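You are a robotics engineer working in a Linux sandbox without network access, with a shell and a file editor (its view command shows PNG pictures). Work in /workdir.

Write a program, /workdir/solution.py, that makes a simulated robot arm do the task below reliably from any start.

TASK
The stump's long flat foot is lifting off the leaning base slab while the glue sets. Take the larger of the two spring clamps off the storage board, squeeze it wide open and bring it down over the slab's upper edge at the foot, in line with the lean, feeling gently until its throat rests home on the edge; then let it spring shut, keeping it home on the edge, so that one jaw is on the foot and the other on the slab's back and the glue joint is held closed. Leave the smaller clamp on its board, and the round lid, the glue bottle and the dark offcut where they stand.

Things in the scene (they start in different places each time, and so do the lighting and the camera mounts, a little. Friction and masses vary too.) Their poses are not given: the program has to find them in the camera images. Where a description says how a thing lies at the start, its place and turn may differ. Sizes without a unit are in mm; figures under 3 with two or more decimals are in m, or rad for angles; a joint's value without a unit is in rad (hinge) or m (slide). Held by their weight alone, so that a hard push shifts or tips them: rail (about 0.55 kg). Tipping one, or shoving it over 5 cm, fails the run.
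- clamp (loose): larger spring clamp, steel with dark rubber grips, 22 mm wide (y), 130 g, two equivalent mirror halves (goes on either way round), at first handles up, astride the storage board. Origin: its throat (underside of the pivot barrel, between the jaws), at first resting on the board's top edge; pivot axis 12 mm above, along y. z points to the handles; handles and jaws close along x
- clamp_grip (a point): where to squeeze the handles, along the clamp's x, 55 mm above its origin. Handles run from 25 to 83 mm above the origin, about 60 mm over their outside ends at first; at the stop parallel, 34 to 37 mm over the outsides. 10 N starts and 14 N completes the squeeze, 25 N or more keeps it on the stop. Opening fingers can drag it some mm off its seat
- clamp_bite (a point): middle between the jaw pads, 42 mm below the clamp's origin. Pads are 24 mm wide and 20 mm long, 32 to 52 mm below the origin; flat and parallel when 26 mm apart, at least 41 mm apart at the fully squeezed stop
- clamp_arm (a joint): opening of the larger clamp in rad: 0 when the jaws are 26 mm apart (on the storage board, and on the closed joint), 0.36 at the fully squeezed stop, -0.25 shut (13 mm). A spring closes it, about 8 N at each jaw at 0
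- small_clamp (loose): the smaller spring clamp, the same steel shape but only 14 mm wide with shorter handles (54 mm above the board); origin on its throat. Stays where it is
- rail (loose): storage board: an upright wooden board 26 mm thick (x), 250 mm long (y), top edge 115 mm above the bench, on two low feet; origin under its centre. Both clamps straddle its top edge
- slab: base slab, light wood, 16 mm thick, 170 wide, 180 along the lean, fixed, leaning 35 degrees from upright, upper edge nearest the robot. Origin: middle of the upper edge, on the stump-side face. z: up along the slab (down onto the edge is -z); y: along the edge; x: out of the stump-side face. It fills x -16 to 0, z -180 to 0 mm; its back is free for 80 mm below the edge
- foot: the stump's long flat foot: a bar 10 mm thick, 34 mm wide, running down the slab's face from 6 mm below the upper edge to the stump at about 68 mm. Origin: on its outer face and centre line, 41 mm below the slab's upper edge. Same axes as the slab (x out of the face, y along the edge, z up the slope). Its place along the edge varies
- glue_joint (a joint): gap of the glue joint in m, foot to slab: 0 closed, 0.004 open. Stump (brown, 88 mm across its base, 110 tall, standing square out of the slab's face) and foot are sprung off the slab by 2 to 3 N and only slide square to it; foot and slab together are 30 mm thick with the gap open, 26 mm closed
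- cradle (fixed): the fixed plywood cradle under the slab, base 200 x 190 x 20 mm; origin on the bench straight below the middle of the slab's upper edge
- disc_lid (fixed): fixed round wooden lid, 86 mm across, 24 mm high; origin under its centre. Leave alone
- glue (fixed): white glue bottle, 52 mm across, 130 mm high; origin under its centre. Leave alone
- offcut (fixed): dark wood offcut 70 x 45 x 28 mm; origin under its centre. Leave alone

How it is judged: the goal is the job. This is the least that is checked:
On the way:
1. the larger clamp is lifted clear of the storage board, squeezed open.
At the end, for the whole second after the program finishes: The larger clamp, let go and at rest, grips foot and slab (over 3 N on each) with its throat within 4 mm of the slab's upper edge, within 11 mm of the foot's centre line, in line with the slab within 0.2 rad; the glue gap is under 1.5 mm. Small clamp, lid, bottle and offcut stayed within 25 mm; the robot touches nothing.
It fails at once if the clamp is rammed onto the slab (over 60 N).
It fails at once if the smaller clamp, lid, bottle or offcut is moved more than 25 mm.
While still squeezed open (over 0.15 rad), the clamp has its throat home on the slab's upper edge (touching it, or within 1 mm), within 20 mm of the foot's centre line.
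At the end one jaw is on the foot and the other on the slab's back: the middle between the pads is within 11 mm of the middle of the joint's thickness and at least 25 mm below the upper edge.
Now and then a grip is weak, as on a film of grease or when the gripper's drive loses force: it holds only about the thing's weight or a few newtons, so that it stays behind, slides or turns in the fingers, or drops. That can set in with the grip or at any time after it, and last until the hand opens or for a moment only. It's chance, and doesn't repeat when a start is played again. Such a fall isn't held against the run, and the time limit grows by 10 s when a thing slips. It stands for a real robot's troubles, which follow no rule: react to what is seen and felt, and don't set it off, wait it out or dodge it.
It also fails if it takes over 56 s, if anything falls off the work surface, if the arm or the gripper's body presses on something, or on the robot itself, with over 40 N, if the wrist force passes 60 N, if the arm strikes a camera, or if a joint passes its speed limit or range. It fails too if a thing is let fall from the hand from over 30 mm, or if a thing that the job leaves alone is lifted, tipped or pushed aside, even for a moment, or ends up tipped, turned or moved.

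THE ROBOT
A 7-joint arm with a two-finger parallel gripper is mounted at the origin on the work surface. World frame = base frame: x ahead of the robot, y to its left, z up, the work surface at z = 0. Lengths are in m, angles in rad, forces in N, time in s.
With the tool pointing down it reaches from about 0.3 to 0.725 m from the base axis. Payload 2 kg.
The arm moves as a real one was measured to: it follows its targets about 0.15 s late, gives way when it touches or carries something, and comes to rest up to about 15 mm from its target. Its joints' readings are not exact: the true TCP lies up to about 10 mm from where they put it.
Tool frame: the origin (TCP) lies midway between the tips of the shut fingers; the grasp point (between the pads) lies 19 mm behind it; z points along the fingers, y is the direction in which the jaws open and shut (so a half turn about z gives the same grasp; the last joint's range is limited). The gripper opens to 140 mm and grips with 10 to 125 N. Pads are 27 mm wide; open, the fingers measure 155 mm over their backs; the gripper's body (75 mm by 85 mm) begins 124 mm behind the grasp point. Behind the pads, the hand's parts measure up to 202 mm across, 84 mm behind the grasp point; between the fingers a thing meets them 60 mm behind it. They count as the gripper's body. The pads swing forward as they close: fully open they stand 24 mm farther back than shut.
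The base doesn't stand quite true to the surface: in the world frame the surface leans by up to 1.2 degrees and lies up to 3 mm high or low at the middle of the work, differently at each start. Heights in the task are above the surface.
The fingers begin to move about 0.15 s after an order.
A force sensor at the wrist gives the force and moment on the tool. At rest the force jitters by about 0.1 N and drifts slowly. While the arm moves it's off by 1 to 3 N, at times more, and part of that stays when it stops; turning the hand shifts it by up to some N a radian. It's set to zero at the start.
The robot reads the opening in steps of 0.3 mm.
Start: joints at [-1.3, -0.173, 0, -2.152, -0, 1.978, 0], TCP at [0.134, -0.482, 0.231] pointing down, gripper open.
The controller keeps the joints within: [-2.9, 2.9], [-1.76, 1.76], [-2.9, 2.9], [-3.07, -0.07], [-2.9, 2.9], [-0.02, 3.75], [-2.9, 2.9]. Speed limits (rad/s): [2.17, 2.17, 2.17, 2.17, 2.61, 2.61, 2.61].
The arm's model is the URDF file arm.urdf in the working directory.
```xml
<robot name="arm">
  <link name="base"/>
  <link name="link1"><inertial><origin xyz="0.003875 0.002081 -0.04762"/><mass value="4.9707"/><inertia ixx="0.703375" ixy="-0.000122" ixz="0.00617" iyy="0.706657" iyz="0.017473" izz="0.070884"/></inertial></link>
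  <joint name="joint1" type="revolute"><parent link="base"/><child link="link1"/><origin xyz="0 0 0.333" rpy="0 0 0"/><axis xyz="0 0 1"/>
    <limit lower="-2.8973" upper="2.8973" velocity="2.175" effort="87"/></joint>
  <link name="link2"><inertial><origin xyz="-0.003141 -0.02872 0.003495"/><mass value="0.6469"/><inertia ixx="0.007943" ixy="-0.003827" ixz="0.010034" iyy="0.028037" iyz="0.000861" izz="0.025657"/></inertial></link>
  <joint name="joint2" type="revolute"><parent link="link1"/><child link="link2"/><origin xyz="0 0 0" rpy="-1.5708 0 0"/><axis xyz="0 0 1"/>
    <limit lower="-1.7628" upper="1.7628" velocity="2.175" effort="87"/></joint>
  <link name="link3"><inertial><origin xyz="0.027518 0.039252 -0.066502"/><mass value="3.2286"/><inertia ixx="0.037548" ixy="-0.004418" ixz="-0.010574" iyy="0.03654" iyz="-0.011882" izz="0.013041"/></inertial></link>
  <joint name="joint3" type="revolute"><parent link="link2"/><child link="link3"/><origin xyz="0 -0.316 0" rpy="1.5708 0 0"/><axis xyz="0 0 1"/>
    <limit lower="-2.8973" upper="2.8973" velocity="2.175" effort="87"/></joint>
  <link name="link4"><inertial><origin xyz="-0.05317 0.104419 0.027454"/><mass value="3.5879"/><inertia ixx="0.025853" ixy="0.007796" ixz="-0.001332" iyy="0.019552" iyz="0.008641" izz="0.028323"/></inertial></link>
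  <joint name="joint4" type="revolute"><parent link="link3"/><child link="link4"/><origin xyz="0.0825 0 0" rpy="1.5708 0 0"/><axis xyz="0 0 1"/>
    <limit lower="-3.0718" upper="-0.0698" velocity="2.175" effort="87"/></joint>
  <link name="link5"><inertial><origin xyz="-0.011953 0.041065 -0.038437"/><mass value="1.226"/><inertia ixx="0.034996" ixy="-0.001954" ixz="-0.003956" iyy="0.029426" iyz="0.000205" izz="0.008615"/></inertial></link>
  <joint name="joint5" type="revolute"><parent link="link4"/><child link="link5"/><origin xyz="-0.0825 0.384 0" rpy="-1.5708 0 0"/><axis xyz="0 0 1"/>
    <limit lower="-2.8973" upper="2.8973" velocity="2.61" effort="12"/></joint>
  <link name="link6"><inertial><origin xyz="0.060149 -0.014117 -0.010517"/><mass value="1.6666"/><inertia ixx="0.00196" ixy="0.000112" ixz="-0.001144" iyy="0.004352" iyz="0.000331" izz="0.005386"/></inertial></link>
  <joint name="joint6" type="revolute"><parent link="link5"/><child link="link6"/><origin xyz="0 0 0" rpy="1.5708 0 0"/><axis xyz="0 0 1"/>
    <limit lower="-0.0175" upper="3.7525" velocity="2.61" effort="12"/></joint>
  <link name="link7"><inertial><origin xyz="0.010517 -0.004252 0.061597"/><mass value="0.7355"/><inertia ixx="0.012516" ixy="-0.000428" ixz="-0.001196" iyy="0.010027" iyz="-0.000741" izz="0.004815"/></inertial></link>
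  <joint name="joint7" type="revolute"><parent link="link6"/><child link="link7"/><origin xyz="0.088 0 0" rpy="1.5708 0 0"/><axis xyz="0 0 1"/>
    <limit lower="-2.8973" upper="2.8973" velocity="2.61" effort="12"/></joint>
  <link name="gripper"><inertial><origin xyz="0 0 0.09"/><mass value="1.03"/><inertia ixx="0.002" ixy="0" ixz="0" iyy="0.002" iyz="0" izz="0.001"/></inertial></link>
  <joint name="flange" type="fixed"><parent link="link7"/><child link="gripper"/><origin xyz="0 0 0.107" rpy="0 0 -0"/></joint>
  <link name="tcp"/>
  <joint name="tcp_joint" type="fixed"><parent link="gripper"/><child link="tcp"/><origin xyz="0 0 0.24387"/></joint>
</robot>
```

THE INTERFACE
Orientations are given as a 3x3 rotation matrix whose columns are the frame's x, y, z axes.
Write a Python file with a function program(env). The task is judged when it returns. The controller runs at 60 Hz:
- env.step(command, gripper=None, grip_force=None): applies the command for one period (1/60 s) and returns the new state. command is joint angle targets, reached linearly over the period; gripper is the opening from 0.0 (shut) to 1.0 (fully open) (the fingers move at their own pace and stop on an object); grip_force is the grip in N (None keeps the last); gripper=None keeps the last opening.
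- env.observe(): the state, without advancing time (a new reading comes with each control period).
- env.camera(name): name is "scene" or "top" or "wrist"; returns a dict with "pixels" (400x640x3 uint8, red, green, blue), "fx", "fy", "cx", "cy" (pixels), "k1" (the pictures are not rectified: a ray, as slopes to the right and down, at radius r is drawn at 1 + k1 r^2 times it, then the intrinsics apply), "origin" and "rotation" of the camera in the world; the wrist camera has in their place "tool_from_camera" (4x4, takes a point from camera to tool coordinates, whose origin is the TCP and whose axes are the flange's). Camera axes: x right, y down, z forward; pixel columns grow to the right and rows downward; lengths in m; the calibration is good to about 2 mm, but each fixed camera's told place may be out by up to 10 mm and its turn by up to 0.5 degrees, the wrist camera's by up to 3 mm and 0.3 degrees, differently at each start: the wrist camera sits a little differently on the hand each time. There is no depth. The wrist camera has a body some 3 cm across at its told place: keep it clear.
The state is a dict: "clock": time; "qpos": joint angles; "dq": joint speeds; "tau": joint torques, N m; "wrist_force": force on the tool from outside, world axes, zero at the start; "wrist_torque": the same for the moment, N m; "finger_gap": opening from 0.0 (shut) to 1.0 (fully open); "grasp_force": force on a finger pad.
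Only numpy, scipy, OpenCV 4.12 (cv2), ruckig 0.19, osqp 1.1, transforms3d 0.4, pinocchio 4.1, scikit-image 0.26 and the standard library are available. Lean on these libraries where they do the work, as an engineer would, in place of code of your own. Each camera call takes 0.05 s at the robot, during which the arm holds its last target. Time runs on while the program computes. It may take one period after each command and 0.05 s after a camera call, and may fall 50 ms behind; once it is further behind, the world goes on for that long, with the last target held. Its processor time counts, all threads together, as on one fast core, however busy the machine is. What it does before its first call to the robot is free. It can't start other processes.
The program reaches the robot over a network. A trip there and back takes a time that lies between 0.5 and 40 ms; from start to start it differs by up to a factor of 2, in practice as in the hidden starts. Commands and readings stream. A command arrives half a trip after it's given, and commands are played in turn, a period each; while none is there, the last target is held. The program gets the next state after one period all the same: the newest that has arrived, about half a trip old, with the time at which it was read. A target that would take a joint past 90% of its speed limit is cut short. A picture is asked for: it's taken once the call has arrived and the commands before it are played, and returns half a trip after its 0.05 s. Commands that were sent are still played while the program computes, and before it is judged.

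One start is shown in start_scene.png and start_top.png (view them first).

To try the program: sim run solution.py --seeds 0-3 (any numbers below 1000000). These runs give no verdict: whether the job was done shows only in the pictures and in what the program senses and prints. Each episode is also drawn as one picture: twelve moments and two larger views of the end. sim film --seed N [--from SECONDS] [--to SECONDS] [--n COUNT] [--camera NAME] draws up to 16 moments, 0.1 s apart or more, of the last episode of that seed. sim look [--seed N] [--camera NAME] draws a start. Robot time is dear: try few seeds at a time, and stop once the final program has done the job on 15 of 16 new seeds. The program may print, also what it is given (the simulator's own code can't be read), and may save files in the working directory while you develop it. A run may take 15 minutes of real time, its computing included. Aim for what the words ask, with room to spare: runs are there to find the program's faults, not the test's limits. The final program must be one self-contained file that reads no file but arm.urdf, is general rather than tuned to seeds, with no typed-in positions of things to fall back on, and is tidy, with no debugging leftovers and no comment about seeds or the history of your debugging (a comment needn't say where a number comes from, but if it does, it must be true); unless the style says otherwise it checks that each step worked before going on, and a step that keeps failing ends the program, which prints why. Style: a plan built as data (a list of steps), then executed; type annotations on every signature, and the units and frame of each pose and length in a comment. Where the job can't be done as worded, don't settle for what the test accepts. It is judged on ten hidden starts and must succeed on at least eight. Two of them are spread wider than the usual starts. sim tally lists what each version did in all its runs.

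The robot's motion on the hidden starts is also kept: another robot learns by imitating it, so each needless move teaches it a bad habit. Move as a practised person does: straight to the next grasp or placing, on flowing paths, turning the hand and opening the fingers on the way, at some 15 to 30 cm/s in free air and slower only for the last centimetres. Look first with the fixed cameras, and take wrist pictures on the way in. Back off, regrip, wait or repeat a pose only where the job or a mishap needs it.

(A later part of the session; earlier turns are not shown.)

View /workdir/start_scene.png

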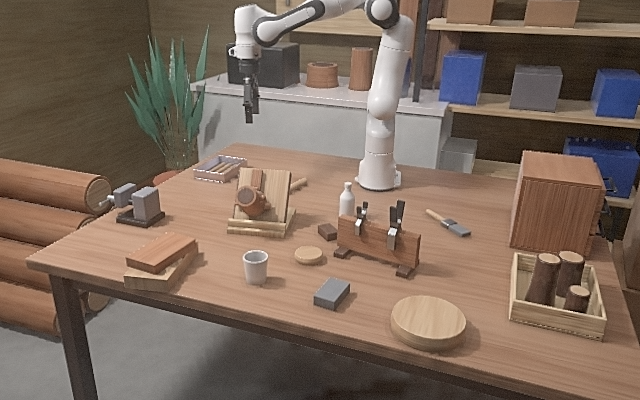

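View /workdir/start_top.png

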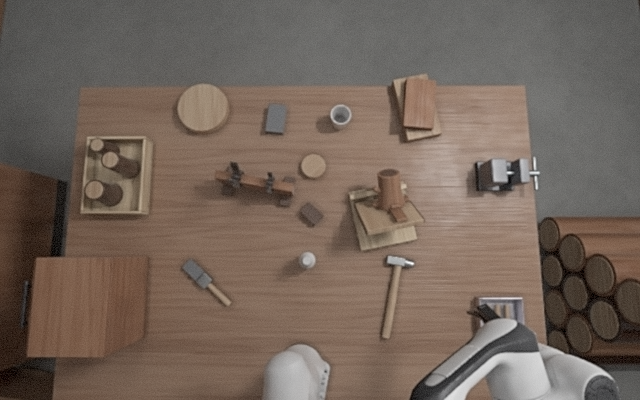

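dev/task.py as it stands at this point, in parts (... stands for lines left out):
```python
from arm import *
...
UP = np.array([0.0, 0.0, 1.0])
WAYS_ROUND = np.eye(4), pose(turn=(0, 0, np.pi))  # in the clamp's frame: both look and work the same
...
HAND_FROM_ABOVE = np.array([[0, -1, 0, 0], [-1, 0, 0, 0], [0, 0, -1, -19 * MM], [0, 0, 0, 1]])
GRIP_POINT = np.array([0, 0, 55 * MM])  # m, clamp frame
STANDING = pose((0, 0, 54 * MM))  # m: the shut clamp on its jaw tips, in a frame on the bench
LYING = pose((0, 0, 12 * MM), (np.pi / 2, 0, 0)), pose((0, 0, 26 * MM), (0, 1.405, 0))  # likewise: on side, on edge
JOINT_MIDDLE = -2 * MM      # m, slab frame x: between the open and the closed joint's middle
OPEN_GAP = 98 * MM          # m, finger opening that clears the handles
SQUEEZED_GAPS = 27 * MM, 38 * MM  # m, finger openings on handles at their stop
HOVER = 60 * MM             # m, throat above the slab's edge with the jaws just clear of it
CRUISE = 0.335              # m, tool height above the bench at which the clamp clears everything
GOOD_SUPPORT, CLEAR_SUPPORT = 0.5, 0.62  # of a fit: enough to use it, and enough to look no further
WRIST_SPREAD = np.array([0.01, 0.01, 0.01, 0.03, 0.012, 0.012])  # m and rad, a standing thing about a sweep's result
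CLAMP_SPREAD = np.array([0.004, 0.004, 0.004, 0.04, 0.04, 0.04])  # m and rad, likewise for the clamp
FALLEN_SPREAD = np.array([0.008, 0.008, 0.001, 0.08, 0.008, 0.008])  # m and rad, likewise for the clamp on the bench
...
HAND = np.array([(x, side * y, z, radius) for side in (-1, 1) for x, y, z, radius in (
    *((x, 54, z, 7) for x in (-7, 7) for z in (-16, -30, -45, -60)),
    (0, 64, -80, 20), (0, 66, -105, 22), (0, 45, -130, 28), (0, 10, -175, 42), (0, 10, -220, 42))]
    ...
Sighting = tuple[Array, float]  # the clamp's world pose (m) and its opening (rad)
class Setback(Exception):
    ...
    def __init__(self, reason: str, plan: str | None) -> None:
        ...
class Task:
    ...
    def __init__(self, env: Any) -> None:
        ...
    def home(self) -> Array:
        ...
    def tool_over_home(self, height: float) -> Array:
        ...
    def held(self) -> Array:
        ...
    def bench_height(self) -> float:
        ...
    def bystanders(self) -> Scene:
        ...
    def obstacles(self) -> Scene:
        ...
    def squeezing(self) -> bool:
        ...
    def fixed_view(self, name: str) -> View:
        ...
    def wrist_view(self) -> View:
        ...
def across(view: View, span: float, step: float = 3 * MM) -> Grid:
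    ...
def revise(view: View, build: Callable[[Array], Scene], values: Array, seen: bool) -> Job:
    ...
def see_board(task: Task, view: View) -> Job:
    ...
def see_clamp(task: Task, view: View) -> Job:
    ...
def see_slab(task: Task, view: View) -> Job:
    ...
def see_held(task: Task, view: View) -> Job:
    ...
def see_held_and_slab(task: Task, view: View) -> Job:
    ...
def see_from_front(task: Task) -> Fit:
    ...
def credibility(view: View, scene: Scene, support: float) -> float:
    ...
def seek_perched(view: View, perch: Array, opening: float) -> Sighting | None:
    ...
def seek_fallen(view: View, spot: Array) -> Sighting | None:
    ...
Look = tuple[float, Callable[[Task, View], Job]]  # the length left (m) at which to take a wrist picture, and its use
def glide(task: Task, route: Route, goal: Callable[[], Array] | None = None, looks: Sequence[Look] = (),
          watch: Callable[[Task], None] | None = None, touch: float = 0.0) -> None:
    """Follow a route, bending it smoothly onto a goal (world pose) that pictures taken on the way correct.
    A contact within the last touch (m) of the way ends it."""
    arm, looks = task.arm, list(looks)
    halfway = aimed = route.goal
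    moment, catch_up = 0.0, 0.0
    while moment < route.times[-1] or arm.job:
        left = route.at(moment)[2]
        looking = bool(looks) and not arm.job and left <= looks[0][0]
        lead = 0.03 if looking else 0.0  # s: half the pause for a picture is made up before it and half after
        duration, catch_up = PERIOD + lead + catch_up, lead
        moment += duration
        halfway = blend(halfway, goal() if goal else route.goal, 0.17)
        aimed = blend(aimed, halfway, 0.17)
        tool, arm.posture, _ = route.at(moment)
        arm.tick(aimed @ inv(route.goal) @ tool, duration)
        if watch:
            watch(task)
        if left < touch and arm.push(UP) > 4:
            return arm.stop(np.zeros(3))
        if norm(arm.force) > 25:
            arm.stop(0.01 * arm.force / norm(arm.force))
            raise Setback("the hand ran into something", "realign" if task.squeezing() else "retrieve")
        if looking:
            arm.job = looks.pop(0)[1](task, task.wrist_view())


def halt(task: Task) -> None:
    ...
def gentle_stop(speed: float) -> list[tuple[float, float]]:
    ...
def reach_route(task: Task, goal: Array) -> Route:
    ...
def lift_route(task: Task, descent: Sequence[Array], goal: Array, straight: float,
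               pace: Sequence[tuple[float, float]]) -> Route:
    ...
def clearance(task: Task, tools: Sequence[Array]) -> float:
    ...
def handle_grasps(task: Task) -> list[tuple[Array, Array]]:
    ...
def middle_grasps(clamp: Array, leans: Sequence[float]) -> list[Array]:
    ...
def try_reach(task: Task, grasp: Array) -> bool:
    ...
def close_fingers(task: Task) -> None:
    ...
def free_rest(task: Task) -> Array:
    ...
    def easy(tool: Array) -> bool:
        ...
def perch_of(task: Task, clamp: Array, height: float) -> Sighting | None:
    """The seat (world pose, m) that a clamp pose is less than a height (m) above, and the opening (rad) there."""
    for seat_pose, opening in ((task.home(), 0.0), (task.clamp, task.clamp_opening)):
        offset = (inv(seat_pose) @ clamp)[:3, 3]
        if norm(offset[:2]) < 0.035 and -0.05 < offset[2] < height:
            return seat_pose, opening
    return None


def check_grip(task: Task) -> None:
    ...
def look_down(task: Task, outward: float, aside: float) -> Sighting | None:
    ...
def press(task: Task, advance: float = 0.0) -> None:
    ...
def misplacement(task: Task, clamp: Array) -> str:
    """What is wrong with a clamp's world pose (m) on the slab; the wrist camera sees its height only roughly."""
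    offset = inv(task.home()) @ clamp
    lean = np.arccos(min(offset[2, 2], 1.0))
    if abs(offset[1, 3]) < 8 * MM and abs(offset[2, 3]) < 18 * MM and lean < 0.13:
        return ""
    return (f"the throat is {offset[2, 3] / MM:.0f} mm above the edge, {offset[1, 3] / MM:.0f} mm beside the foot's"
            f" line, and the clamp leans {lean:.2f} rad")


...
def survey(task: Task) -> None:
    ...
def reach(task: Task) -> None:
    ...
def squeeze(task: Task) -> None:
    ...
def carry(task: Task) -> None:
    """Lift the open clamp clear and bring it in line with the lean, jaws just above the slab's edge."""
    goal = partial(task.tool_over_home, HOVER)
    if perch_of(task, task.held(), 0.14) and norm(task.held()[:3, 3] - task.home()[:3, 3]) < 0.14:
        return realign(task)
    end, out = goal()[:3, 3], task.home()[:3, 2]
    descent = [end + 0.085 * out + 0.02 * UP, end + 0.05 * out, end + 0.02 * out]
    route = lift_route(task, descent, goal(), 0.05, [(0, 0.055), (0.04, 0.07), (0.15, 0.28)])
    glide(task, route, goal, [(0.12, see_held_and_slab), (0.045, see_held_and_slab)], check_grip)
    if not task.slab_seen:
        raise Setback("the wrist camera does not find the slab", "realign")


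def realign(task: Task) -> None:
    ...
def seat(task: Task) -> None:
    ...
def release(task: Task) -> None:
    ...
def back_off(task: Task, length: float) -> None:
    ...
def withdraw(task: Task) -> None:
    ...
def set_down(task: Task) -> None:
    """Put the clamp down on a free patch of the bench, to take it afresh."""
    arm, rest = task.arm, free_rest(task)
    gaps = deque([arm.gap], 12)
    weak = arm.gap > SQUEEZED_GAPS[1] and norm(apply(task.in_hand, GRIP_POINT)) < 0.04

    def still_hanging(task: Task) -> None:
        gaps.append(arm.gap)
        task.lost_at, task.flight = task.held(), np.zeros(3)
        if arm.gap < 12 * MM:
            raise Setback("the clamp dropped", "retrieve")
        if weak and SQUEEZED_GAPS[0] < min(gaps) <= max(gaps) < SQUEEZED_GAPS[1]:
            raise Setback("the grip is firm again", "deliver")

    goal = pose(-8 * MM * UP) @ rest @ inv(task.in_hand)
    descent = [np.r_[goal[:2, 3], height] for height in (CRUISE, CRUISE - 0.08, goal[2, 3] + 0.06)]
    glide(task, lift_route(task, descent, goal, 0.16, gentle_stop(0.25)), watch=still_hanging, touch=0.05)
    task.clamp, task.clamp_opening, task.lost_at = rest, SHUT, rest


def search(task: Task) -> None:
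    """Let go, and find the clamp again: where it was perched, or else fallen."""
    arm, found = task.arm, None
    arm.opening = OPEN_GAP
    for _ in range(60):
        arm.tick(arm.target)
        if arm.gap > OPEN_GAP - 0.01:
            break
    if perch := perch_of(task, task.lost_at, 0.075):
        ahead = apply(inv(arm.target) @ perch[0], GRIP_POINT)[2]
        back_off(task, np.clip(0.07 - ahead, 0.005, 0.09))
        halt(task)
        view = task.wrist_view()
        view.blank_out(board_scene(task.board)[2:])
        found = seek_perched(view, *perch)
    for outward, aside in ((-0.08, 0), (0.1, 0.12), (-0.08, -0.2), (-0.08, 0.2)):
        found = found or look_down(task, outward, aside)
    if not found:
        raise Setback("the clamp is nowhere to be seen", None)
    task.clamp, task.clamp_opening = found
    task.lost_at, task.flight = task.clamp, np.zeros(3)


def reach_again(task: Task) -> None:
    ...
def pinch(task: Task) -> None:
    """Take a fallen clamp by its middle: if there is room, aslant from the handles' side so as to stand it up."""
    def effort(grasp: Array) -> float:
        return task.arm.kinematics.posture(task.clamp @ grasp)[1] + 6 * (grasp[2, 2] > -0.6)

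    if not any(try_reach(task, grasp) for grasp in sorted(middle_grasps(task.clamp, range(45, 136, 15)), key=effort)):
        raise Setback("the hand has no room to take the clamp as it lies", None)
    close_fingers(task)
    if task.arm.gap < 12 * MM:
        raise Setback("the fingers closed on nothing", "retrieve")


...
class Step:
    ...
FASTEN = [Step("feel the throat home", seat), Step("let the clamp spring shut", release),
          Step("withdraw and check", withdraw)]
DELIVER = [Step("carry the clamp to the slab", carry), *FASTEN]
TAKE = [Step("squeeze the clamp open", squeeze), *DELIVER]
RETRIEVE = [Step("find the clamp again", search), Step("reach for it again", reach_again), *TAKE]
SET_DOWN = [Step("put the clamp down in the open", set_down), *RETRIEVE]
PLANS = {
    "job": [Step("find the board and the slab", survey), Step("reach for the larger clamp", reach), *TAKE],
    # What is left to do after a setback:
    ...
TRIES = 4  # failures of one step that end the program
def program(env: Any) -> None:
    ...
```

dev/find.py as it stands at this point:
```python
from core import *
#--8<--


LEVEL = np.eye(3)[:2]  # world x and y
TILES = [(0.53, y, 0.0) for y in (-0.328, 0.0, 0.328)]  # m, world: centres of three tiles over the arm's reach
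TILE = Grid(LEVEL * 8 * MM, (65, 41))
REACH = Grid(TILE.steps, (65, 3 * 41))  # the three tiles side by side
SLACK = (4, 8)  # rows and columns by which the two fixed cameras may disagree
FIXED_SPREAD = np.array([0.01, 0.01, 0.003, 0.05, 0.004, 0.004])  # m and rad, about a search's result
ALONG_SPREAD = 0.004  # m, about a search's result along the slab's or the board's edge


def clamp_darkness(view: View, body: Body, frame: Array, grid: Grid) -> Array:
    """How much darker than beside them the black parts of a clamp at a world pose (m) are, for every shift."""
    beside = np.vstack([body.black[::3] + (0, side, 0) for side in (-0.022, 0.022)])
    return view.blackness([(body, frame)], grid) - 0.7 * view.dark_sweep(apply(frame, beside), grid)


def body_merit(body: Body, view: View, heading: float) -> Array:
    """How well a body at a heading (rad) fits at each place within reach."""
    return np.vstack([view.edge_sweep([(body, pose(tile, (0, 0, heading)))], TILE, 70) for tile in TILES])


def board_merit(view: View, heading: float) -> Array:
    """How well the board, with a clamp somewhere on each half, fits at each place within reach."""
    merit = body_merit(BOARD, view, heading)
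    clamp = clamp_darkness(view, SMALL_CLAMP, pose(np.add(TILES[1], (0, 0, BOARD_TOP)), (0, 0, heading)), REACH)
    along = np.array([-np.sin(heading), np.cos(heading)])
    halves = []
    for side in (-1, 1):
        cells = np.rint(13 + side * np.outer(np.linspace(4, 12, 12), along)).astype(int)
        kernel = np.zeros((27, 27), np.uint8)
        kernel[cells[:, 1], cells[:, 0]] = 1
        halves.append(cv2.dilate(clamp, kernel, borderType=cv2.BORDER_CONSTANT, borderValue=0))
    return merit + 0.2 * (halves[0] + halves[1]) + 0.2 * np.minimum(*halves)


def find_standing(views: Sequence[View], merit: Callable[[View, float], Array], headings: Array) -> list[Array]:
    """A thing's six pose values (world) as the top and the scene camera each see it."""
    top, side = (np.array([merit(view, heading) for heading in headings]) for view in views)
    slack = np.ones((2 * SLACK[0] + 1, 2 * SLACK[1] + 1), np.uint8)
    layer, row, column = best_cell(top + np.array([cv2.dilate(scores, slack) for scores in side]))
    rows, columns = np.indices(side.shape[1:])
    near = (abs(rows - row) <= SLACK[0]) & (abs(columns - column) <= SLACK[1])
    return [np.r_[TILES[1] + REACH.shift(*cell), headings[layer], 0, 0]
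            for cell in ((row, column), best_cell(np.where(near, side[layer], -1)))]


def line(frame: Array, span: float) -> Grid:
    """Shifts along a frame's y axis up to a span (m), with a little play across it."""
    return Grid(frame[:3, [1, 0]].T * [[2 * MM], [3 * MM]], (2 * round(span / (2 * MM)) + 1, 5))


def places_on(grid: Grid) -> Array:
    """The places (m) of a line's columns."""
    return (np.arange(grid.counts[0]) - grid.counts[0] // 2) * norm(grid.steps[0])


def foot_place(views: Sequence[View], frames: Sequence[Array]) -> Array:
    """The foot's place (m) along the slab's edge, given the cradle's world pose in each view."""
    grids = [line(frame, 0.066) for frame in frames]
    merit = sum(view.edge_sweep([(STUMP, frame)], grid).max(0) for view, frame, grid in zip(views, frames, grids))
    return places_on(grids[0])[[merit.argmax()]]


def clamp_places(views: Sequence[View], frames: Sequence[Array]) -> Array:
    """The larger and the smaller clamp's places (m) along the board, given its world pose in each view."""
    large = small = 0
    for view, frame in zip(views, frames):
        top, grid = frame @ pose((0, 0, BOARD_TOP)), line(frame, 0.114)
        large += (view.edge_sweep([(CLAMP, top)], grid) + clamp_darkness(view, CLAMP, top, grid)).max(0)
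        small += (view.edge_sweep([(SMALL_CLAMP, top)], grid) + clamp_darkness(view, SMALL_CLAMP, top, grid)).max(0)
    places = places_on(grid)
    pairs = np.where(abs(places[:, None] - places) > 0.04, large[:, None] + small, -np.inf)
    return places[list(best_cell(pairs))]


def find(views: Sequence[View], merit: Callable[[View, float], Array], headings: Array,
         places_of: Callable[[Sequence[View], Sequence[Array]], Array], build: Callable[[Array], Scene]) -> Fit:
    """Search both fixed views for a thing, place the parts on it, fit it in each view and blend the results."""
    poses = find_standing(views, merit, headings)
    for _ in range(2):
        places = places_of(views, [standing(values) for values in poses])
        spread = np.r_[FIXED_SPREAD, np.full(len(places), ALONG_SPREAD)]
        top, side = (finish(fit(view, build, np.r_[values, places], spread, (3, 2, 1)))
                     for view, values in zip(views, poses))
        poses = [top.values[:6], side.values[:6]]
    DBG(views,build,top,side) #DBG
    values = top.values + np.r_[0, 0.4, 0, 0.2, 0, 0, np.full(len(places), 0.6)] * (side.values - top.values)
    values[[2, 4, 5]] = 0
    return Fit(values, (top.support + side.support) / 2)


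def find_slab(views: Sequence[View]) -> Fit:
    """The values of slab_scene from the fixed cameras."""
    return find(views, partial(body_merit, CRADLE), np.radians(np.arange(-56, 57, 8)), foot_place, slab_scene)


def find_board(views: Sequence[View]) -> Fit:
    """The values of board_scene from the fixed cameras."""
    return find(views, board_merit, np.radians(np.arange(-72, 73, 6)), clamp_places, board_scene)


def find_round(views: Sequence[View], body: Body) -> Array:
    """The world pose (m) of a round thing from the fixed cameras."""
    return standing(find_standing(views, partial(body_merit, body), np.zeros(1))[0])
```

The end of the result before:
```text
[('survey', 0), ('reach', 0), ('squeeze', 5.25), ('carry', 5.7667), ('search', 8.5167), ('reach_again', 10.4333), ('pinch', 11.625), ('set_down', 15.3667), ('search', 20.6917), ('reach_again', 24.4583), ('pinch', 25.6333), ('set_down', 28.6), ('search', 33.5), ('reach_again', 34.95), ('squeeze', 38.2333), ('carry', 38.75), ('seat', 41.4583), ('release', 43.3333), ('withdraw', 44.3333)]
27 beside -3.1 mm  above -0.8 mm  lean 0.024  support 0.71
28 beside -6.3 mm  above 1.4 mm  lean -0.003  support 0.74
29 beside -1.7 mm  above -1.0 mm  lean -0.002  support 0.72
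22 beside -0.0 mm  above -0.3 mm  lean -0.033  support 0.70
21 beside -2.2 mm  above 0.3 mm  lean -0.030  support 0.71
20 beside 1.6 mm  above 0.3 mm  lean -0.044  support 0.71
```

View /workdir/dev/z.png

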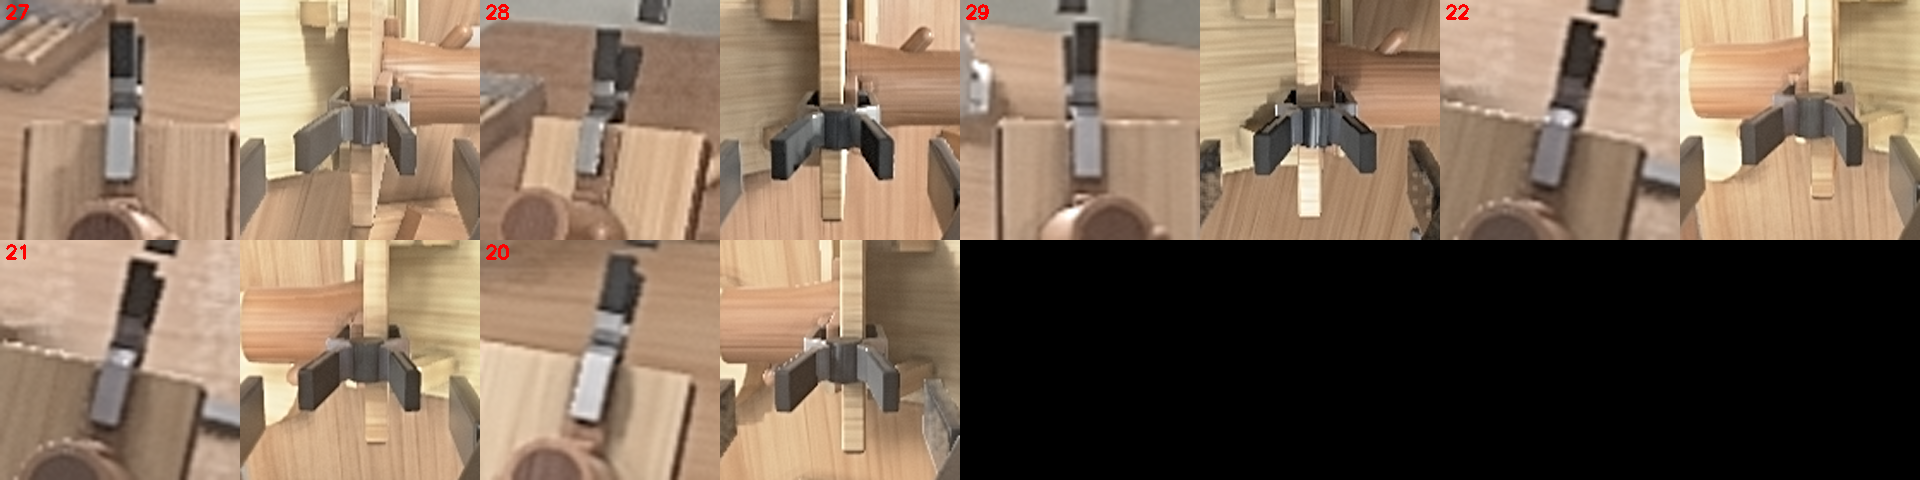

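```bash
cd /workdir/dev; export OMP_NUM_THREADS=1 OPENBLAS_NUM_THREADS=1; cat > head.py <<'E'
"""Put the larger spring clamp over the slab's upper edge so that it holds the glued foot down.

Edge models of the things are fitted first to the two fixed cameras' pictures, then to wrist pictures taken on the way
in. The last centimetres onto the edge are felt with the wrist force sensor. The plan, and what follows each kind of
mishap, is data: see PLANS at the end.

A pose is a 4x4 matrix. Lengths are in m, angles in rad, forces in N and times in s, unless marked otherwise.
Frames: world (the robot's base), tool (origin on the TCP, z along the fingers, y along their closing), and the
things' own frames as the task describes them (clamp, slab, cradle, board).
"""
E
python - <<'E'
def rep(a,b):
    global s
    assert s.count(a)>=1,a
    s=s.replace(a,b)
s=open('task.py').read()
rep("abs(offset[2, 3]) < 18 * MM","offset[2, 3] < 18 * MM")
rep("touch=0.05)","touch=0.035)")
rep('''            raise Setback("the hand ran into something", "realign" if task.squeezing() else "retrieve")''',
'''            holding = arm.opening == 0 and arm.gap > EMPTY_GAP
            raise Setback("the hand ran into something",
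                          "realign" if task.squeezing() else "set down" if holding else "retrieve")''')
rep("arm.gap < 12 * MM","arm.gap < EMPTY_GAP")
rep("HOVER = ","EMPTY_GAP = 12 * MM         # m, finger opening below which they hold nothing\nHOVER = ")
rep("if norm(offset[:2]) < 0.035 and -0.05 < offset[2] < height:","if norm(offset[:2]) < 0.035 + 0.3 * max(offset[2], 0) and -0.05 < offset[2] < height:")
rep("perch_of(task, task.lost_at, 0.075)","perch_of(task, task.lost_at, 0.17)")
rep('''    if perch_of(task, task.held(), 0.14) and norm(task.held()[:3, 3] - task.home()[:3, 3]) < 0.14:
''','''    offset = (inv(task.home()) @ task.held())[:3, 3]  # m, frame of the clamp's home
    if norm(offset[:2]) < 0.04 and offset[2] < 0.14:
''')
open('task.py','w').write(s)
s=open('find.py').read()
rep("np.arange(-72, 73, 6)","np.arange(-90, 90, 6)")
open('find.py','w').write(s)
E
cat > build.sh <<'E'
cd /workdir/dev
{ cat head.py; cat core.py; for f in find arm task; do sed '1,/#--8<--/d' $f.py; done; } | grep -v '#DBG' > full.py
cat full.py wrap.py > try.py
E
sh build.sh; awk 'length>120{print FILENAME": "FNR": "length}' core.py find.py arm.py task.py; sed -n '/what is known/,$p' full.py
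```

```text
task.py: 350: 121
task.py: 362: 123
# ---------------------------------------------------------------- what is known, and looking

UP = np.array([0.0, 0.0, 1.0])
WAYS_ROUND = np.eye(4), pose(turn=(0, 0, np.pi))  # in the clamp's frame: both look and work the same
# m, clamp frame: the tool pointing along -z and closing along x, with its grasp point on the origin.
HAND_FROM_ABOVE = np.array([[0, -1, 0, 0], [-1, 0, 0, 0], [0, 0, -1, -19 * MM], [0, 0, 0, 1]])
GRIP_POINT = np.array([0, 0, 55 * MM])  # m, clamp frame
STANDING = pose((0, 0, 54 * MM))  # m: the shut clamp on its jaw tips, in a frame on the bench
LYING = pose((0, 0, 12 * MM), (np.pi / 2, 0, 0)), pose((0, 0, 26 * MM), (0, 1.405, 0))  # likewise: on side, on edge
JOINT_MIDDLE = -2 * MM      # m, slab frame x: between the open and the closed joint's middle
OPEN_GAP = 98 * MM          # m, finger opening that clears the handles
SQUEEZED_GAPS = 27 * MM, 38 * MM  # m, finger openings on handles at their stop
EMPTY_GAP = 12 * MM         # m, finger opening below which they hold nothing
HOVER = 60 * MM             # m, throat above the slab's edge with the jaws just clear of it
CRUISE = 0.335              # m, tool height above the bench at which the clamp clears everything
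GOOD_SUPPORT, CLEAR_SUPPORT = 0.5, 0.62  # of a fit: enough to use it, and enough to look no further
WRIST_SPREAD = np.array([0.01, 0.01, 0.01, 0.03, 0.012, 0.012])  # m and rad, a standing thing about a sweep's result
CLAMP_SPREAD = np.array([0.004, 0.004, 0.004, 0.04, 0.04, 0.04])  # m and rad, likewise for the clamp
FALLEN_SPREAD = np.array([0.008, 0.008, 0.001, 0.08, 0.008, 0.008])  # m and rad, likewise for the clamp on the bench
# Spheres (x, y, z, radius; m, tool frame) around the open fingers, the hand's body, the wrist and the camera.
HAND = np.array([(x, side * y, z, radius) for side in (-1, 1) for x, y, z, radius in (
    *((x, 54, z, 7) for x in (-7, 7) for z in (-16, -30, -45, -60)),
    (0, 64, -80, 20), (0, 66, -105, 22), (0, 45, -130, 28), (0, 10, -175, 42), (0, 10, -220, 42))]
    + [(0, 0, z, 55) for z in (-270, -320, -370)] + [(-71, -11, -224, 25)]) * MM
Sighting = tuple[Array, float]  # the clamp's world pose (m) and its opening (rad)


class Setback(Exception):
    """A step did not work; plan names the list of steps to go on with, or is None if nothing is left to try."""

    def __init__(self, reason: str, plan: str | None) -> None:
        super().__init__(reason)
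        self.plan = plan


class Task:
    """The arm and all that is known about the things."""

    def __init__(self, env: Any) -> None:
        self.env, self.arm = env, Arm(env)
        self.fixed_views: list[View] = []  # top and scene, from the start
        self.mount = np.eye(4)     # m: the wrist camera in the tool frame
        self.board = np.zeros(8)   # values of board_scene
        self.slab = np.zeros(7)    # values of slab_scene
        self.board_seen = self.slab_seen = False  # by the wrist camera
        self.clamp = np.eye(4)     # m, world: where the larger clamp last rested
        self.clamp_opening = 0.0   # rad, as it rested there
        self.lost_at = np.eye(4)   # m, world: where the clamp was when the fingers last had it
        self.flight = np.zeros(3)  # m, world: how far its speed at that moment would carry it
        self.blocked: list[Array] = []  # m, world: grasps on the way to which the hand ran into something
        self.grasp = np.eye(4)     # m: the tool in the clamp's frame, as planned
        self.in_hand = np.eye(4)   # m: the clamp in the tool frame, as measured
        self.way_round = np.eye(4)  # how the clamp goes onto the slab

    def home(self) -> Array:
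        """The clamp's world pose (m) when it is home on the slab's edge."""
        return slab_scene(self.slab)[1][1] @ SLAB_ON_CRADLE @ pose((JOINT_MIDDLE, 0, 0)) @ self.way_round

    def tool_over_home(self, height: float) -> Array:
        """The tool's world pose (m) that holds the throat a height (m, along the lean) above its home."""
        return self.home() @ pose((0, 0, height)) @ inv(self.in_hand)

    def held(self) -> Array:
        """The held clamp's world pose (m)."""
        return self.arm.tool @ self.in_hand

    def bench_height(self) -> float:
        """The bench's world z (m) between the board and the slab."""
        return (self.board[2] + self.slab[2]) / 2

    @cached_property
    def bystanders(self) -> Scene:
        """The bottle and the lid with their world poses (m)."""
        return [(body, find_round(self.fixed_views, body)) for body in (BOTTLE, LID)]

    def obstacles(self) -> Scene:
        """The things that the hand has to keep clear of, with their world poses (m)."""
        board, _, small_clamp = board_scene(self.board)
        return [board, small_clamp, *slab_scene(self.slab), *self.bystanders]

    def squeezing(self) -> bool:
        """Whether the fingers have the handles on their stop."""
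        return SQUEEZED_GAPS[0] < self.arm.gap < SQUEEZED_GAPS[1]

    def fixed_view(self, name: str) -> View:
        """A picture from one of the fixed cameras."""
        picture = self.env.camera(name)
        camera = pose(picture["origin"])
        camera[:3, :3] = picture["rotation"]
        return View(picture, camera, [])

    def wrist_view(self) -> View:
        """A wrist picture, with the fingers as what stands in the way."""
        picture, tool = self.arm.wrist_picture()
        return View(picture, tool @ self.mount, fingers(KNUCKLE, tool, self.arm.gap) + fingers(PAD, tool, self.arm.gap))


def across(view: View, span: float, step: float = 3 * MM) -> Grid:
    """Shifts up to a span (m) square to a camera's axis."""
    return Grid(view.camera[:3, :2].T * step, (2 * round(span / step) + 1,) * 2)


def revise(view: View, build: Callable[[Array], Scene], values: Array, seen: bool) -> Job:
    """A standing thing's values from a wrist view: near where it was seen before, or else widely. Gives a Fit."""
    ray = (values[:3] + 0.1 * UP - view.eye) / norm(values[:3] + 0.1 * UP - view.eye)
    spread = np.r_[WRIST_SPREAD, np.full(len(values) - 6, 0.002)]
    near, wide = (0.009, (-0.008, 0, 0.008), (0,)), (0.048, np.linspace(-0.024, 0.024, 5), (-0.04, 0, 0.04))
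    fits = []
    for span, depths, turns in (near, wide) if seen else (wide,):
        starts = [values + np.r_[depth * ray, turn, np.zeros(len(values) - 4)] for depth in depths for turn in turns]
        fits.append((yield from seek(view, build, starts, across(view, span), spread, 4)))
        if fits[-1].support > CLEAR_SUPPORT:
            break
    return max(fits, key=lambda found: found.support)


def see_board(task: Task, view: View) -> Job:
    """Correct the board's and the clamp's place; the fixed cameras' error carries over to the slab."""
    found = yield from revise(view, board_scene, task.board, task.board_seen)
    if found.support < GOOD_SUPPORT:
        return
    error = found.values - task.board
    task.slab[:2] += error[:2] + error[3] * (task.slab[1::-1] - task.board[1::-1]) * (-1, 1)
    task.slab[3] += error[3]
    task.board, task.board_seen = found.values, True
    task.clamp = board_scene(task.board)[1][1]


def see_clamp(task: Task, view: View) -> Job:
    """Correct the place of the clamp where it rests."""
    found = yield from seek(view, partial(clamp_scene, task.clamp_opening), [clamp_values(task.clamp)],
                            across(view, 0.015), CLAMP_SPREAD)
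    if found.support > GOOD_SUPPORT:
        task.clamp = pose(found.values[:3], found.values[3:])


def see_slab(task: Task, view: View) -> Job:
    """Correct the slab's and the foot's place."""
    found = yield from revise(view, slab_scene, task.slab, task.slab_seen)
    if found.support > GOOD_SUPPORT:
        task.slab, task.slab_seen = found.values, True


def see_held(task: Task, view: View) -> Job:
    """Measure the clamp in the fingers; it counts as slid or turned only if that fits clearly better."""
    tool, build = view.camera @ inv(task.mount), partial(clamp_scene, SQUEEZED)
    starts = [clamp_values(tool @ task.in_hand @ pose(GRIP_POINT, (turn, 0, 0)) @ pose(-GRIP_POINT))
              for turn in np.linspace(-0.6, 0.6, 13)]
    slides = Grid(tool[:3, [0, 2]].T * [[3 * MM], [5 * MM]], (15, 17))
    stayed = yield from fit(view, build, starts[6], CLAMP_SPREAD, (4, 2.5, 1.5, 1))
    moved = yield from seek(view, build, starts, slides, CLAMP_SPREAD, 7)
    held = moved if moved.support > stayed.support + 0.04 else stayed
    if held.support > CLEAR_SUPPORT:
        task.in_hand = inv(tool) @ pose(held.values[:3], held.values[3:])


def see_held_and_slab(task: Task, view: View) -> Job:
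    """Measure the clamp in the fingers and the slab in the same picture, so that the camera's errors cancel."""
    yield from see_held(task, view)
    view.blockers.append((clamp_body(SQUEEZED), view.camera @ inv(task.mount) @ task.in_hand))
    yield from see_slab(task, view)


def see_from_front(task: Task) -> Fit:
    """The values of clamped_scene from the scene camera, which faces the slab and so sees the throat's height best."""
    view = task.fixed_view("scene")
    slab = finish(revise(view, slab_scene, task.slab, False))
    spread = np.array([3, 3, 3, 10, 5, 5, 1, 5, 5, 50]) * 1e-3  # m and rad
    fits = [finish(fit(view, clamped_scene, np.r_[slab.values, beside, above, 0], spread, (2, 1.5, 1, 1)))
            for beside in (-0.005, 0.005) for above in (0, 0.005, 0.01)]
    return max(fits, key=lambda found: found.support)


def credibility(view: View, scene: Scene, support: float) -> float:
    """A clamp fit's support, lowered if much of it is hidden and raised if it is dark; sound above CLEAR_SUPPORT."""
    shown, whole = (len(view.edges(scene, blockers)[1]) for blockers in (view.blockers, []))
    black = view.blackness(scene, across(view, 0)).item()
    return support * min(0.3 + shown / max(whole, 100), 1) + np.interp(black, (0, 0.15, 1), (-0.3, 0, 0.1))


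def seek_perched(view: View, perch: Array, opening: float) -> Sighting | None:
    """The clamp, if it still sits on or a little above a perch (world pose, m) with an opening (rad)."""
    build = partial(clamp_scene, opening)
    starts = [clamp_values(perch @ pose((0, 0, rise), (tilt, 0, 0)))
              for rise in (0, 0.015, 0.03, 0.045) for tilt in np.linspace(-0.6, 0.6, 7)]
    found = finish(seek(view, build, starts, across(view, 0.03), CLAMP_SPREAD * 1.5, 8))
    scene = build(found.values)
    return (scene[0][1], opening) if credibility(view, scene, found.support) > CLEAR_SUPPORT else None


def seek_fallen(view: View, spot: Array) -> Sighting | None:
    """The clamp, if it lies or stands around a spot (m, world) on the bench, or lies on the cradle's base."""
    rated, on_base = [], pose(20 * MM * UP) @ LYING[0]
    for rest, turns, favour in ((LYING[0], 32, 0.06), (on_base, 32, 0.04), (LYING[1], 32, 0), (STANDING, 16, -0.03)):
        build = partial(fallen_scene, rest)
        starts = [np.r_[spot, turn * np.pi / 16, 0, 0] for turn in range(turns)]
        found = finish(seek(view, build, starts, Grid(LEVEL * 5 * MM, (91, 91)), FALLEN_SPREAD, 6))
        scene = build(found.values)
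        rated.append((credibility(view, scene, found.support) + favour, scene[0][1]))
    rating, clamp = max(rated, key=lambda entry: entry[0])
    return (clamp, SHUT) if rating > CLEAR_SUPPORT else None


# ---------------------------------------------------------------- moving

Look = tuple[float, Callable[[Task, View], Job]]  # the length left (m) at which to take a wrist picture, and its use


def glide(task: Task, route: Route, goal: Callable[[], Array] | None = None, looks: Sequence[Look] = (),
          watch: Callable[[Task], None] | None = None, touch: float = 0.0) -> None:
    """Follow a route, bending it smoothly onto a goal (world pose) that pictures taken on the way correct.
    A contact within the last touch (m) of the way ends it."""
    arm, looks = task.arm, list(looks)
    halfway = aimed = route.goal
    moment, catch_up = 0.0, 0.0
    while moment < route.times[-1] or arm.job:
        left = route.at(moment)[2]
        looking = bool(looks) and not arm.job and left <= looks[0][0]
        lead = 0.03 if looking else 0.0  # s: half the pause for a picture is made up before it and half after
        duration, catch_up = PERIOD + lead + catch_up, lead
        moment += duration
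        halfway = blend(halfway, goal() if goal else route.goal, 0.17)
        aimed = blend(aimed, halfway, 0.17)
        tool, arm.posture, _ = route.at(moment)
        arm.tick(aimed @ inv(route.goal) @ tool, duration)
        if watch:
            watch(task)
        if left < touch and arm.push(UP) > 4:
            return arm.stop(np.zeros(3))
        if norm(arm.force) > 25:
            arm.stop(0.01 * arm.force / norm(arm.force))
            holding = arm.opening == 0 and arm.gap > EMPTY_GAP
            raise Setback("the hand ran into something",
                          "realign" if task.squeezing() else "set down" if holding else "retrieve")
        if looking:
            arm.job = looks.pop(0)[1](task, task.wrist_view())


def halt(task: Task) -> None:
    """Come to rest at the present target."""
    task.arm.job = None
    for _ in range(15):
        task.arm.tick(task.arm.target)


def gentle_stop(speed: float) -> list[tuple[float, float]]:
    """A pace (m left, m/s) that comes to rest softly from a speed (m/s)."""
    return [(0, 0), (0.001, 0.03), (0.03, min(speed, 0.09)), (0.1, min(speed, 0.16)), (0.2, speed)]


def reach_route(task: Task, goal: Array) -> Route:
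    """The way to a grasp (world pose, m), coming in along the fingers."""
    start, end = task.arm.target[:3, 3], goal[:3, 3]
    turn = norm(pin.log3(task.arm.target[:3, :3].T @ goal[:3, :3]))
    room = min(1.0, norm(end - start) / 0.25 + turn)
    guides = [end - room * length * goal[:3, 2] for length in (0.16, 0.11, 0.06)]
    if norm((end - start)[:2]) > 0.25:
        guides.insert(0, np.r_[(0.75 * start + 0.25 * end)[:2], CRUISE - 0.02])
    return Route(task.arm, guides, goal, (0, 0.1 * room), gentle_stop(0.28))


def lift_route(task: Task, descent: Sequence[Array], goal: Array, straight: float,
               pace: Sequence[tuple[float, float]]) -> Route:
    """The way back out along the fingers, up to cruising height and down past guide points (m, world) to a goal pose,
    with the last length straight (m) without turning."""
    start, along = task.arm.target[:3, 3], task.arm.target[:3, 2]
    rise = max(CRUISE - start[2], 0.0)
    guides = [start + height * UP + min(height, 0.12) * (along / min(along[2], -0.6) - UP) * (1, 1, 0)
              for height in rise * np.array([0.3, 0.55, 1.0])]
    return Route(task.arm, [*guides, *descent], goal, (max(rise - 0.11, 0), straight), pace)


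def clearance(task: Task, tools: Sequence[Array]) -> float:
    """The least distance (m) of the open hand, at tool poses (world), from obstacles and the bench."""
    points = np.vstack([apply(tool, HAND[:, :3]) for tool in tools])
< truncated lines 278-344 >
...aps, axis=0)] * len(ring), ring, REACH)[::3, ::3].ravel()
    spots = np.array([TILES[1] + REACH.shift(3 * row, 3 * column) for row, column in np.ndindex(41, 22)])
    cost = 2 * clutter + norm(spots[:, :2] - held[:2, 3], axis=1) + (abs(norm(spots, axis=1) - 0.52) > 0.1)
    upright = task.in_hand[2, 2] < -0.6
    attitudes = [pose(turn=(0, 0, turn * np.pi / 6)) @ (STANDING if upright else LYING[int(abs(held[2, 0]) > 0.7)]) @ way
                 for turn in range(12) for way in WAYS_ROUND]
    attitudes.sort(key=lambda attitude: -np.trace(attitude[:3, :3].T @ held[:3, :3]))

    def easy(tool: Array) -> bool:
        ends = tool, tool @ pose((0, 0, -0.16))
        around = [pose(shift) @ end for end in ends for shift in box((-30, 30), (-30, 30), [0])]
        return (tool[2, 2] < -0.6 and clearance(task, around) > 0
                and all(task.arm.kinematics.posture(end)[1] < 4 for end in ends))

    for spot, attitude in product(spots[np.argsort(cost)[:60]], attitudes):
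        rest = pose(spot + task.bench_height() * UP) @ attitude
        grasps = [pose(GRIP_POINT) @ way @ HAND_FROM_ABOVE for way in WAYS_ROUND] if upright else middle_grasps(rest, [45])
        if easy(rest @ inv(task.in_hand)) and any(easy(rest @ grasp) for grasp in grasps):
            return rest
    raise Setback("there is no free patch on the bench", None)


def perch_of(task: Task, clamp: Array, height: float) -> Sighting | None:
    """The seat (world pose, m) that a clamp pose is less than a height (m) above, and the opening (rad) there."""
    for seat_pose, opening in ((task.home(), 0.0), (task.clamp, task.clamp_opening)):
        offset = (inv(seat_pose) @ clamp)[:3, 3]
        if norm(offset[:2]) < 0.035 + 0.3 * max(offset[2], 0) and -0.05 < offset[2] < height:
            return seat_pose, opening
    return None


def check_grip(task: Task) -> None:
    """Stop and choose a remedy when the fingers no longer have the handles on their stop."""
    if task.squeezing():
        return
    task.lost_at = task.held()
    task.flight = 0.25 * task.arm.kinematics.jacobian(task.arm.reference, "tcp")[:3] @ task.arm.speed
    halt(task)
    if task.squeezing():
        raise Setback("the grip gave way for a moment", "deliver")
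    if task.arm.gap > SQUEEZED_GAPS[1] and not perch_of(task, task.held(), 0.045):
        raise Setback("the grip is too weak to keep the clamp open", "set down")
    raise Setback("the clamp slipped", "retrieve")


def look_down(task: Task, outward: float, aside: float) -> Sighting | None:
    """Look for the fallen clamp from above, with the hand out and aside (m) from where it should have landed."""
    arm, landing = task.arm, task.lost_at[:3, 3] + task.flight
    bearing = pose(task.bench_height() * UP, (0, 0, np.arctan2(landing[1], landing[0])))
    spot = apply(bearing, np.array([norm(landing[:2]) + max(outward, 0), aside, 0]))
    above = apply(bearing, np.array([np.clip(norm(landing[:2]) + outward, 0.36, 0.64), aside, 0.29]))
    vantage = pose(above, (0, 0, np.arctan2(arm.target[1, 0], arm.target[0, 0]))) @ pose((0.05, 0, 0), (np.pi, 0, 0))
    lifted = np.r_[arm.target[:2, 3], max(arm.target[2, 3], 0.29)]
    glide(task, Route(arm, [lifted], vantage, (0, 0), gentle_stop(0.25)))
    halt(task)
    view = task.wrist_view()
    known = [(SLAB if body is CRADLE else body, frame) for body, frame in task.obstacles()]
    view.blank_out([*view.blockers, *fingers(LINKAGE, arm.tool, arm.gap), *known])
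    return seek_fallen(view, spot)


def press(task: Task, advance: float = 0.0) -> None:
    """One period of keeping the throat on the edge with about 10 N, moving ahead by an advance (m) besides."""
    arm, out = task.arm, task.home()[:3, 2]
    advance += PERIOD * np.clip(0.003 * (10 - arm.push(out)), -0.02, 0.02)
    arm.tick(pose(-advance * out) @ arm.target, yielding=True)


def misplacement(task: Task, clamp: Array) -> str:
    """What is wrong with a clamp's world pose (m) on the slab; the wrist camera sees its height only roughly."""
    offset = inv(task.home()) @ clamp
    lean = np.arccos(min(offset[2, 2], 1.0))
    if abs(offset[1, 3]) < 8 * MM and offset[2, 3] < 18 * MM and lean < 0.13:
        return ""
    return (f"the throat is {offset[2, 3] / MM:.0f} mm above the edge, {offset[1, 3] / MM:.0f} mm beside the foot's"
            f" line, and the clamp leans {lean:.2f} rad")


# ---------------------------------------------------------------- the steps

def survey(task: Task) -> None:
    """Find the board and the slab with the fixed cameras, and calibrate the wrist camera on the finger pads."""
    task.fixed_views = []
    for name in ("top", "scene"):
        task.fixed_views.append(task.fixed_view(name))
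        finish(task.fixed_views[-1].prepare(2))
    picture, gap = task.env.camera("wrist"), task.arm.gap
    view = View(picture, np.array(picture["tool_from_camera"]), fingers(KNUCKLE, np.eye(4), gap))
    pads = finish(fit(view, lambda shift: fingers(PAD, pose(shift), gap), np.zeros(3), np.array([2, 2, 0.3]) * MM,
                      (3, 2, 1.5, 1)))
    task.mount = pose(-pads.values) @ view.camera

    board, slab = find_board(task.fixed_views), find_slab(task.fixed_views)
    if min(board.support, slab.support) < GOOD_SUPPORT:
        raise Setback(f"no clear sight of the {'board' if board.support < slab.support else 'slab'}", "job")
    task.board, task.slab = board.values, slab.values
    task.clamp = board_scene(task.board)[1][1]
    task.grasp, task.way_round = handle_grasps(task)[0]


def reach(task: Task) -> None:
    """Bring the open fingers down around the handles of the clamp on the board."""
    task.arm.opening = OPEN_GAP
    glide(task, reach_route(task, task.clamp @ task.grasp), lambda: task.clamp @ task.grasp,
          [(0.17, see_board), (0.06, see_board)])
    task.lost_at = task.clamp
    if not task.board_seen:
        raise Setback("the wrist camera does not find the board", "retrieve")


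def squeeze(task: Task) -> None:
    """Squeeze the handles onto their stop."""
    close_fingers(task)
    if not task.squeezing():
        raise Setback(f"the fingers stopped at {task.arm.gap / MM:.0f} mm", "retrieve")


def carry(task: Task) -> None:
    """Lift the open clamp clear and bring it in line with the lean, jaws just above the slab's edge."""
    goal = partial(task.tool_over_home, HOVER)
    offset = (inv(task.home()) @ task.held())[:3, 3]  # m, frame of the clamp's home
    if norm(offset[:2]) < 0.04 and offset[2] < 0.14:
        return realign(task)
    end, out = goal()[:3, 3], task.home()[:3, 2]
    descent = [end + 0.085 * out + 0.02 * UP, end + 0.05 * out, end + 0.02 * out]
    route = lift_route(task, descent, goal(), 0.05, [(0, 0.055), (0.04, 0.07), (0.15, 0.28)])
    glide(task, route, goal, [(0.12, see_held_and_slab), (0.045, see_held_and_slab)], check_grip)
    if not task.slab_seen:
        raise Setback("the wrist camera does not find the slab", "realign")


def realign(task: Task) -> None:
    """Back out along the lean until the jaws are clear, look again and line up."""
    arm, out = task.arm, task.home()[:3, 2]
    height = out @ (task.held() - task.home())[:3, 3]
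    clear = pose(max(HOVER + 0.012 - height, 0.002) * out) @ arm.target
    glide(task, Route(arm, [], clear, (0, 0), gentle_stop(0.15)), looks=[(0.002, see_held_and_slab)], watch=check_grip)
    if not task.slab_seen:
        raise Setback("the wrist camera does not find the slab", "realign")
    goal = partial(task.tool_over_home, HOVER)
    glide(task, Route(arm, [], goal(), (0, 0), [(0, 0.03), (0.02, 0.06)]), watch=check_grip)


def seat(task: Task) -> None:
    """Feel down over the edge until the throat rests on it, and confirm that with a picture."""
    arm, out = task.arm, task.home()[:3, 2]
    height = out @ (arm.target @ task.in_hand - task.home())[:3, 3]
    arm.job = see_held_and_slab(task, task.wrist_view())
    while arm.push(out) < 5:
        if height < -0.045:
            raise Setback("the throat does not meet the edge", "realign")
        step = PERIOD * np.interp(height, (0.008, 0.026), (0.02, 0.055))
        height -= step
        arm.tick(blend(pose(-step * out) @ arm.target, task.tool_over_home(height), 0.1), yielding=height < 0.01)
        check_grip(task)
    press(task)
    arm.job = see_held_and_slab(task, task.wrist_view())
    for _ in range(120):
        press(task)
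        check_grip(task)
        if not arm.job and arm.push(task.home()[:3, 2]) > 7:
            break
    if fault := misplacement(task, task.held()):
        raise Setback(fault, "realign")


def release(task: Task) -> None:
    """Open the fingers slowly, pressing on so that the throat stays home while the spring shuts the jaws."""
    arm = task.arm
    task.clamp, task.clamp_opening = task.held(), 0.0
    task.lost_at = task.clamp
    for _ in range(120):
        arm.opening = min(arm.opening + 0.7 * MM, OPEN_GAP) if arm.opening else arm.gap
        press(task, 0.1 * MM if arm.gap > 0.033 else 0.0)
        if arm.gap > 0.052 and arm.state["grasp_force"] < 2.5 or arm.gap > 0.062:
            break
    arm.opening = 85 * MM
    for _ in range(60):
        arm.tick(blend(arm.target, arm.tool, 0.3), yielding=True)
        if arm.gap > 0.07:
            return
    raise Setback("the fingers do not open", "retrieve")


def back_off(task: Task, length: float) -> None:
    """Draw the hand back along the fingers by a length (m)."""
    glide(task, Route(task.arm, [], task.arm.target @ pose((0, 0, -length)), (0, 0), [(0, 0), (0.001, 0.16)]))


def withdraw(task: Task) -> None:
    """Draw the hand clear and check how the clamp sits."""
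    back_off(task, 0.07)
    view = task.wrist_view()
    placed = seek_perched(view, task.clamp, 0.0)
    if not placed:
        raise Setback("the clamp is not on the slab", "retrieve")
    view.blockers.append((CLAMP, placed[0]))
    finish(see_slab(task, view))
    task.clamp = placed[0]
    if fault := misplacement(task, task.clamp):
        raise Setback(fault, "retrieve")
    front = see_from_front(task)
    if front.support > CLEAR_SUPPORT and front.values[8] > 3.7 * MM:
        raise Setback(f"the throat ended {front.values[8] / MM:.0f} mm above the edge", "retrieve")


def set_down(task: Task) -> None:
    """Put the clamp down on a free patch of the bench, to take it afresh."""
    arm, rest = task.arm, free_rest(task)
    gaps = deque([arm.gap], 12)
    weak = arm.gap > SQUEEZED_GAPS[1] and norm(apply(task.in_hand, GRIP_POINT)) < 0.04

    def still_hanging(task: Task) -> None:
        gaps.append(arm.gap)
        task.lost_at, task.flight = task.held(), np.zeros(3)
        if arm.gap < EMPTY_GAP:
            raise Setback("the clamp dropped", "retrieve")
        if weak and SQUEEZED_GAPS[0] < min(gaps) <= max(gaps) < SQUEEZED_GAPS[1]:
            raise Setback("the grip is firm again", "deliver")

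    goal = pose(-8 * MM * UP) @ rest @ inv(task.in_hand)
    descent = [np.r_[goal[:2, 3], height] for height in (CRUISE, CRUISE - 0.08, goal[2, 3] + 0.06)]
    glide(task, lift_route(task, descent, goal, 0.16, gentle_stop(0.25)), watch=still_hanging, touch=0.035)
    task.clamp, task.clamp_opening, task.lost_at = rest, SHUT, rest


def search(task: Task) -> None:
    """Let go, and find the clamp again: where it was perched, or else fallen."""
    arm, found = task.arm, None
    arm.opening = OPEN_GAP
    for _ in range(60):
        arm.tick(arm.target)
        if arm.gap > OPEN_GAP - 0.01:
            break
    if perch := perch_of(task, task.lost_at, 0.17):
        ahead = apply(inv(arm.target) @ perch[0], GRIP_POINT)[2]
        back_off(task, np.clip(0.07 - ahead, 0.005, 0.09))
        halt(task)
        view = task.wrist_view()
        view.blank_out(board_scene(task.board)[2:])
        found = seek_perched(view, *perch)
    for outward, aside in ((-0.08, 0), (0.1, 0.12), (-0.08, -0.2), (-0.08, 0.2)):
        found = found or look_down(task, outward, aside)
    if not found:
        raise Setback("the clamp is nowhere to be seen", None)
    task.clamp, task.clamp_opening = found
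    task.lost_at, task.flight = task.clamp, np.zeros(3)


def reach_again(task: Task) -> None:
    """Bring the open fingers down around the handles of the clamp, if it is upright and the hand has room."""
    if task.clamp[2, 2] < 0.6:
        raise Setback("the clamp is lying down", "fetch")
    for grasp, way_round in handle_grasps(task):
        if try_reach(task, grasp):
            task.way_round = way_round
            return
    raise Setback("the hand cannot get at the handles", "fetch")


def pinch(task: Task) -> None:
    """Take a fallen clamp by its middle: if there is room, aslant from the handles' side so as to stand it up."""
    def effort(grasp: Array) -> float:
        return task.arm.kinematics.posture(task.clamp @ grasp)[1] + 6 * (grasp[2, 2] > -0.6)

    if not any(try_reach(task, grasp) for grasp in sorted(middle_grasps(task.clamp, range(45, 136, 15)), key=effort)):
        raise Setback("the hand has no room to take the clamp as it lies", None)
    close_fingers(task)
    if task.arm.gap < EMPTY_GAP:
        raise Setback("the fingers closed on nothing", "retrieve")


# ---------------------------------------------------------------- the plan

@dataclass(frozen=True)
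class Step:
    name: str
    run: Callable[[Task], None]


FASTEN = [Step("feel the throat home", seat), Step("let the clamp spring shut", release),
          Step("withdraw and check", withdraw)]
DELIVER = [Step("carry the clamp to the slab", carry), *FASTEN]
TAKE = [Step("squeeze the clamp open", squeeze), *DELIVER]
RETRIEVE = [Step("find the clamp again", search), Step("reach for it again", reach_again), *TAKE]
SET_DOWN = [Step("put the clamp down in the open", set_down), *RETRIEVE]
PLANS = {
    "job": [Step("find the board and the slab", survey), Step("reach for the larger clamp", reach), *TAKE],
    # What is left to do after a setback:
    "deliver": DELIVER,
    "realign": [Step("line the clamp up again", realign), *FASTEN],
    "retrieve": RETRIEVE,
    "set down": SET_DOWN,
    "fetch": [Step("take the clamp by its middle", pinch), *SET_DOWN],
}
TRIES = 4  # failures of one step that end the program


def program(env: Any) -> None:
    """Execute the plan; a setback replaces the rest of it with the plan for that mishap."""
    task, steps, failures = Task(env), deque(PLANS["job"]), Counter()
    while steps:
        step = steps.popleft()
        try:
            step.run(task)
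        except Setback as setback:
            print(f"{task.arm.state['clock']:.1f} s, {step.name}: {setback}")
            halt(task)
            failures[step] += 1
            if setback.plan is None or failures[step] == TRIES:
                print(f"Giving up at '{step.name}', try {failures[step]}: {setback}.")
                return
            steps = deque(PLANS[setback.plan])
    print(f"{task.arm.state['clock']:.1f} s: the clamp is on the joint.")
```

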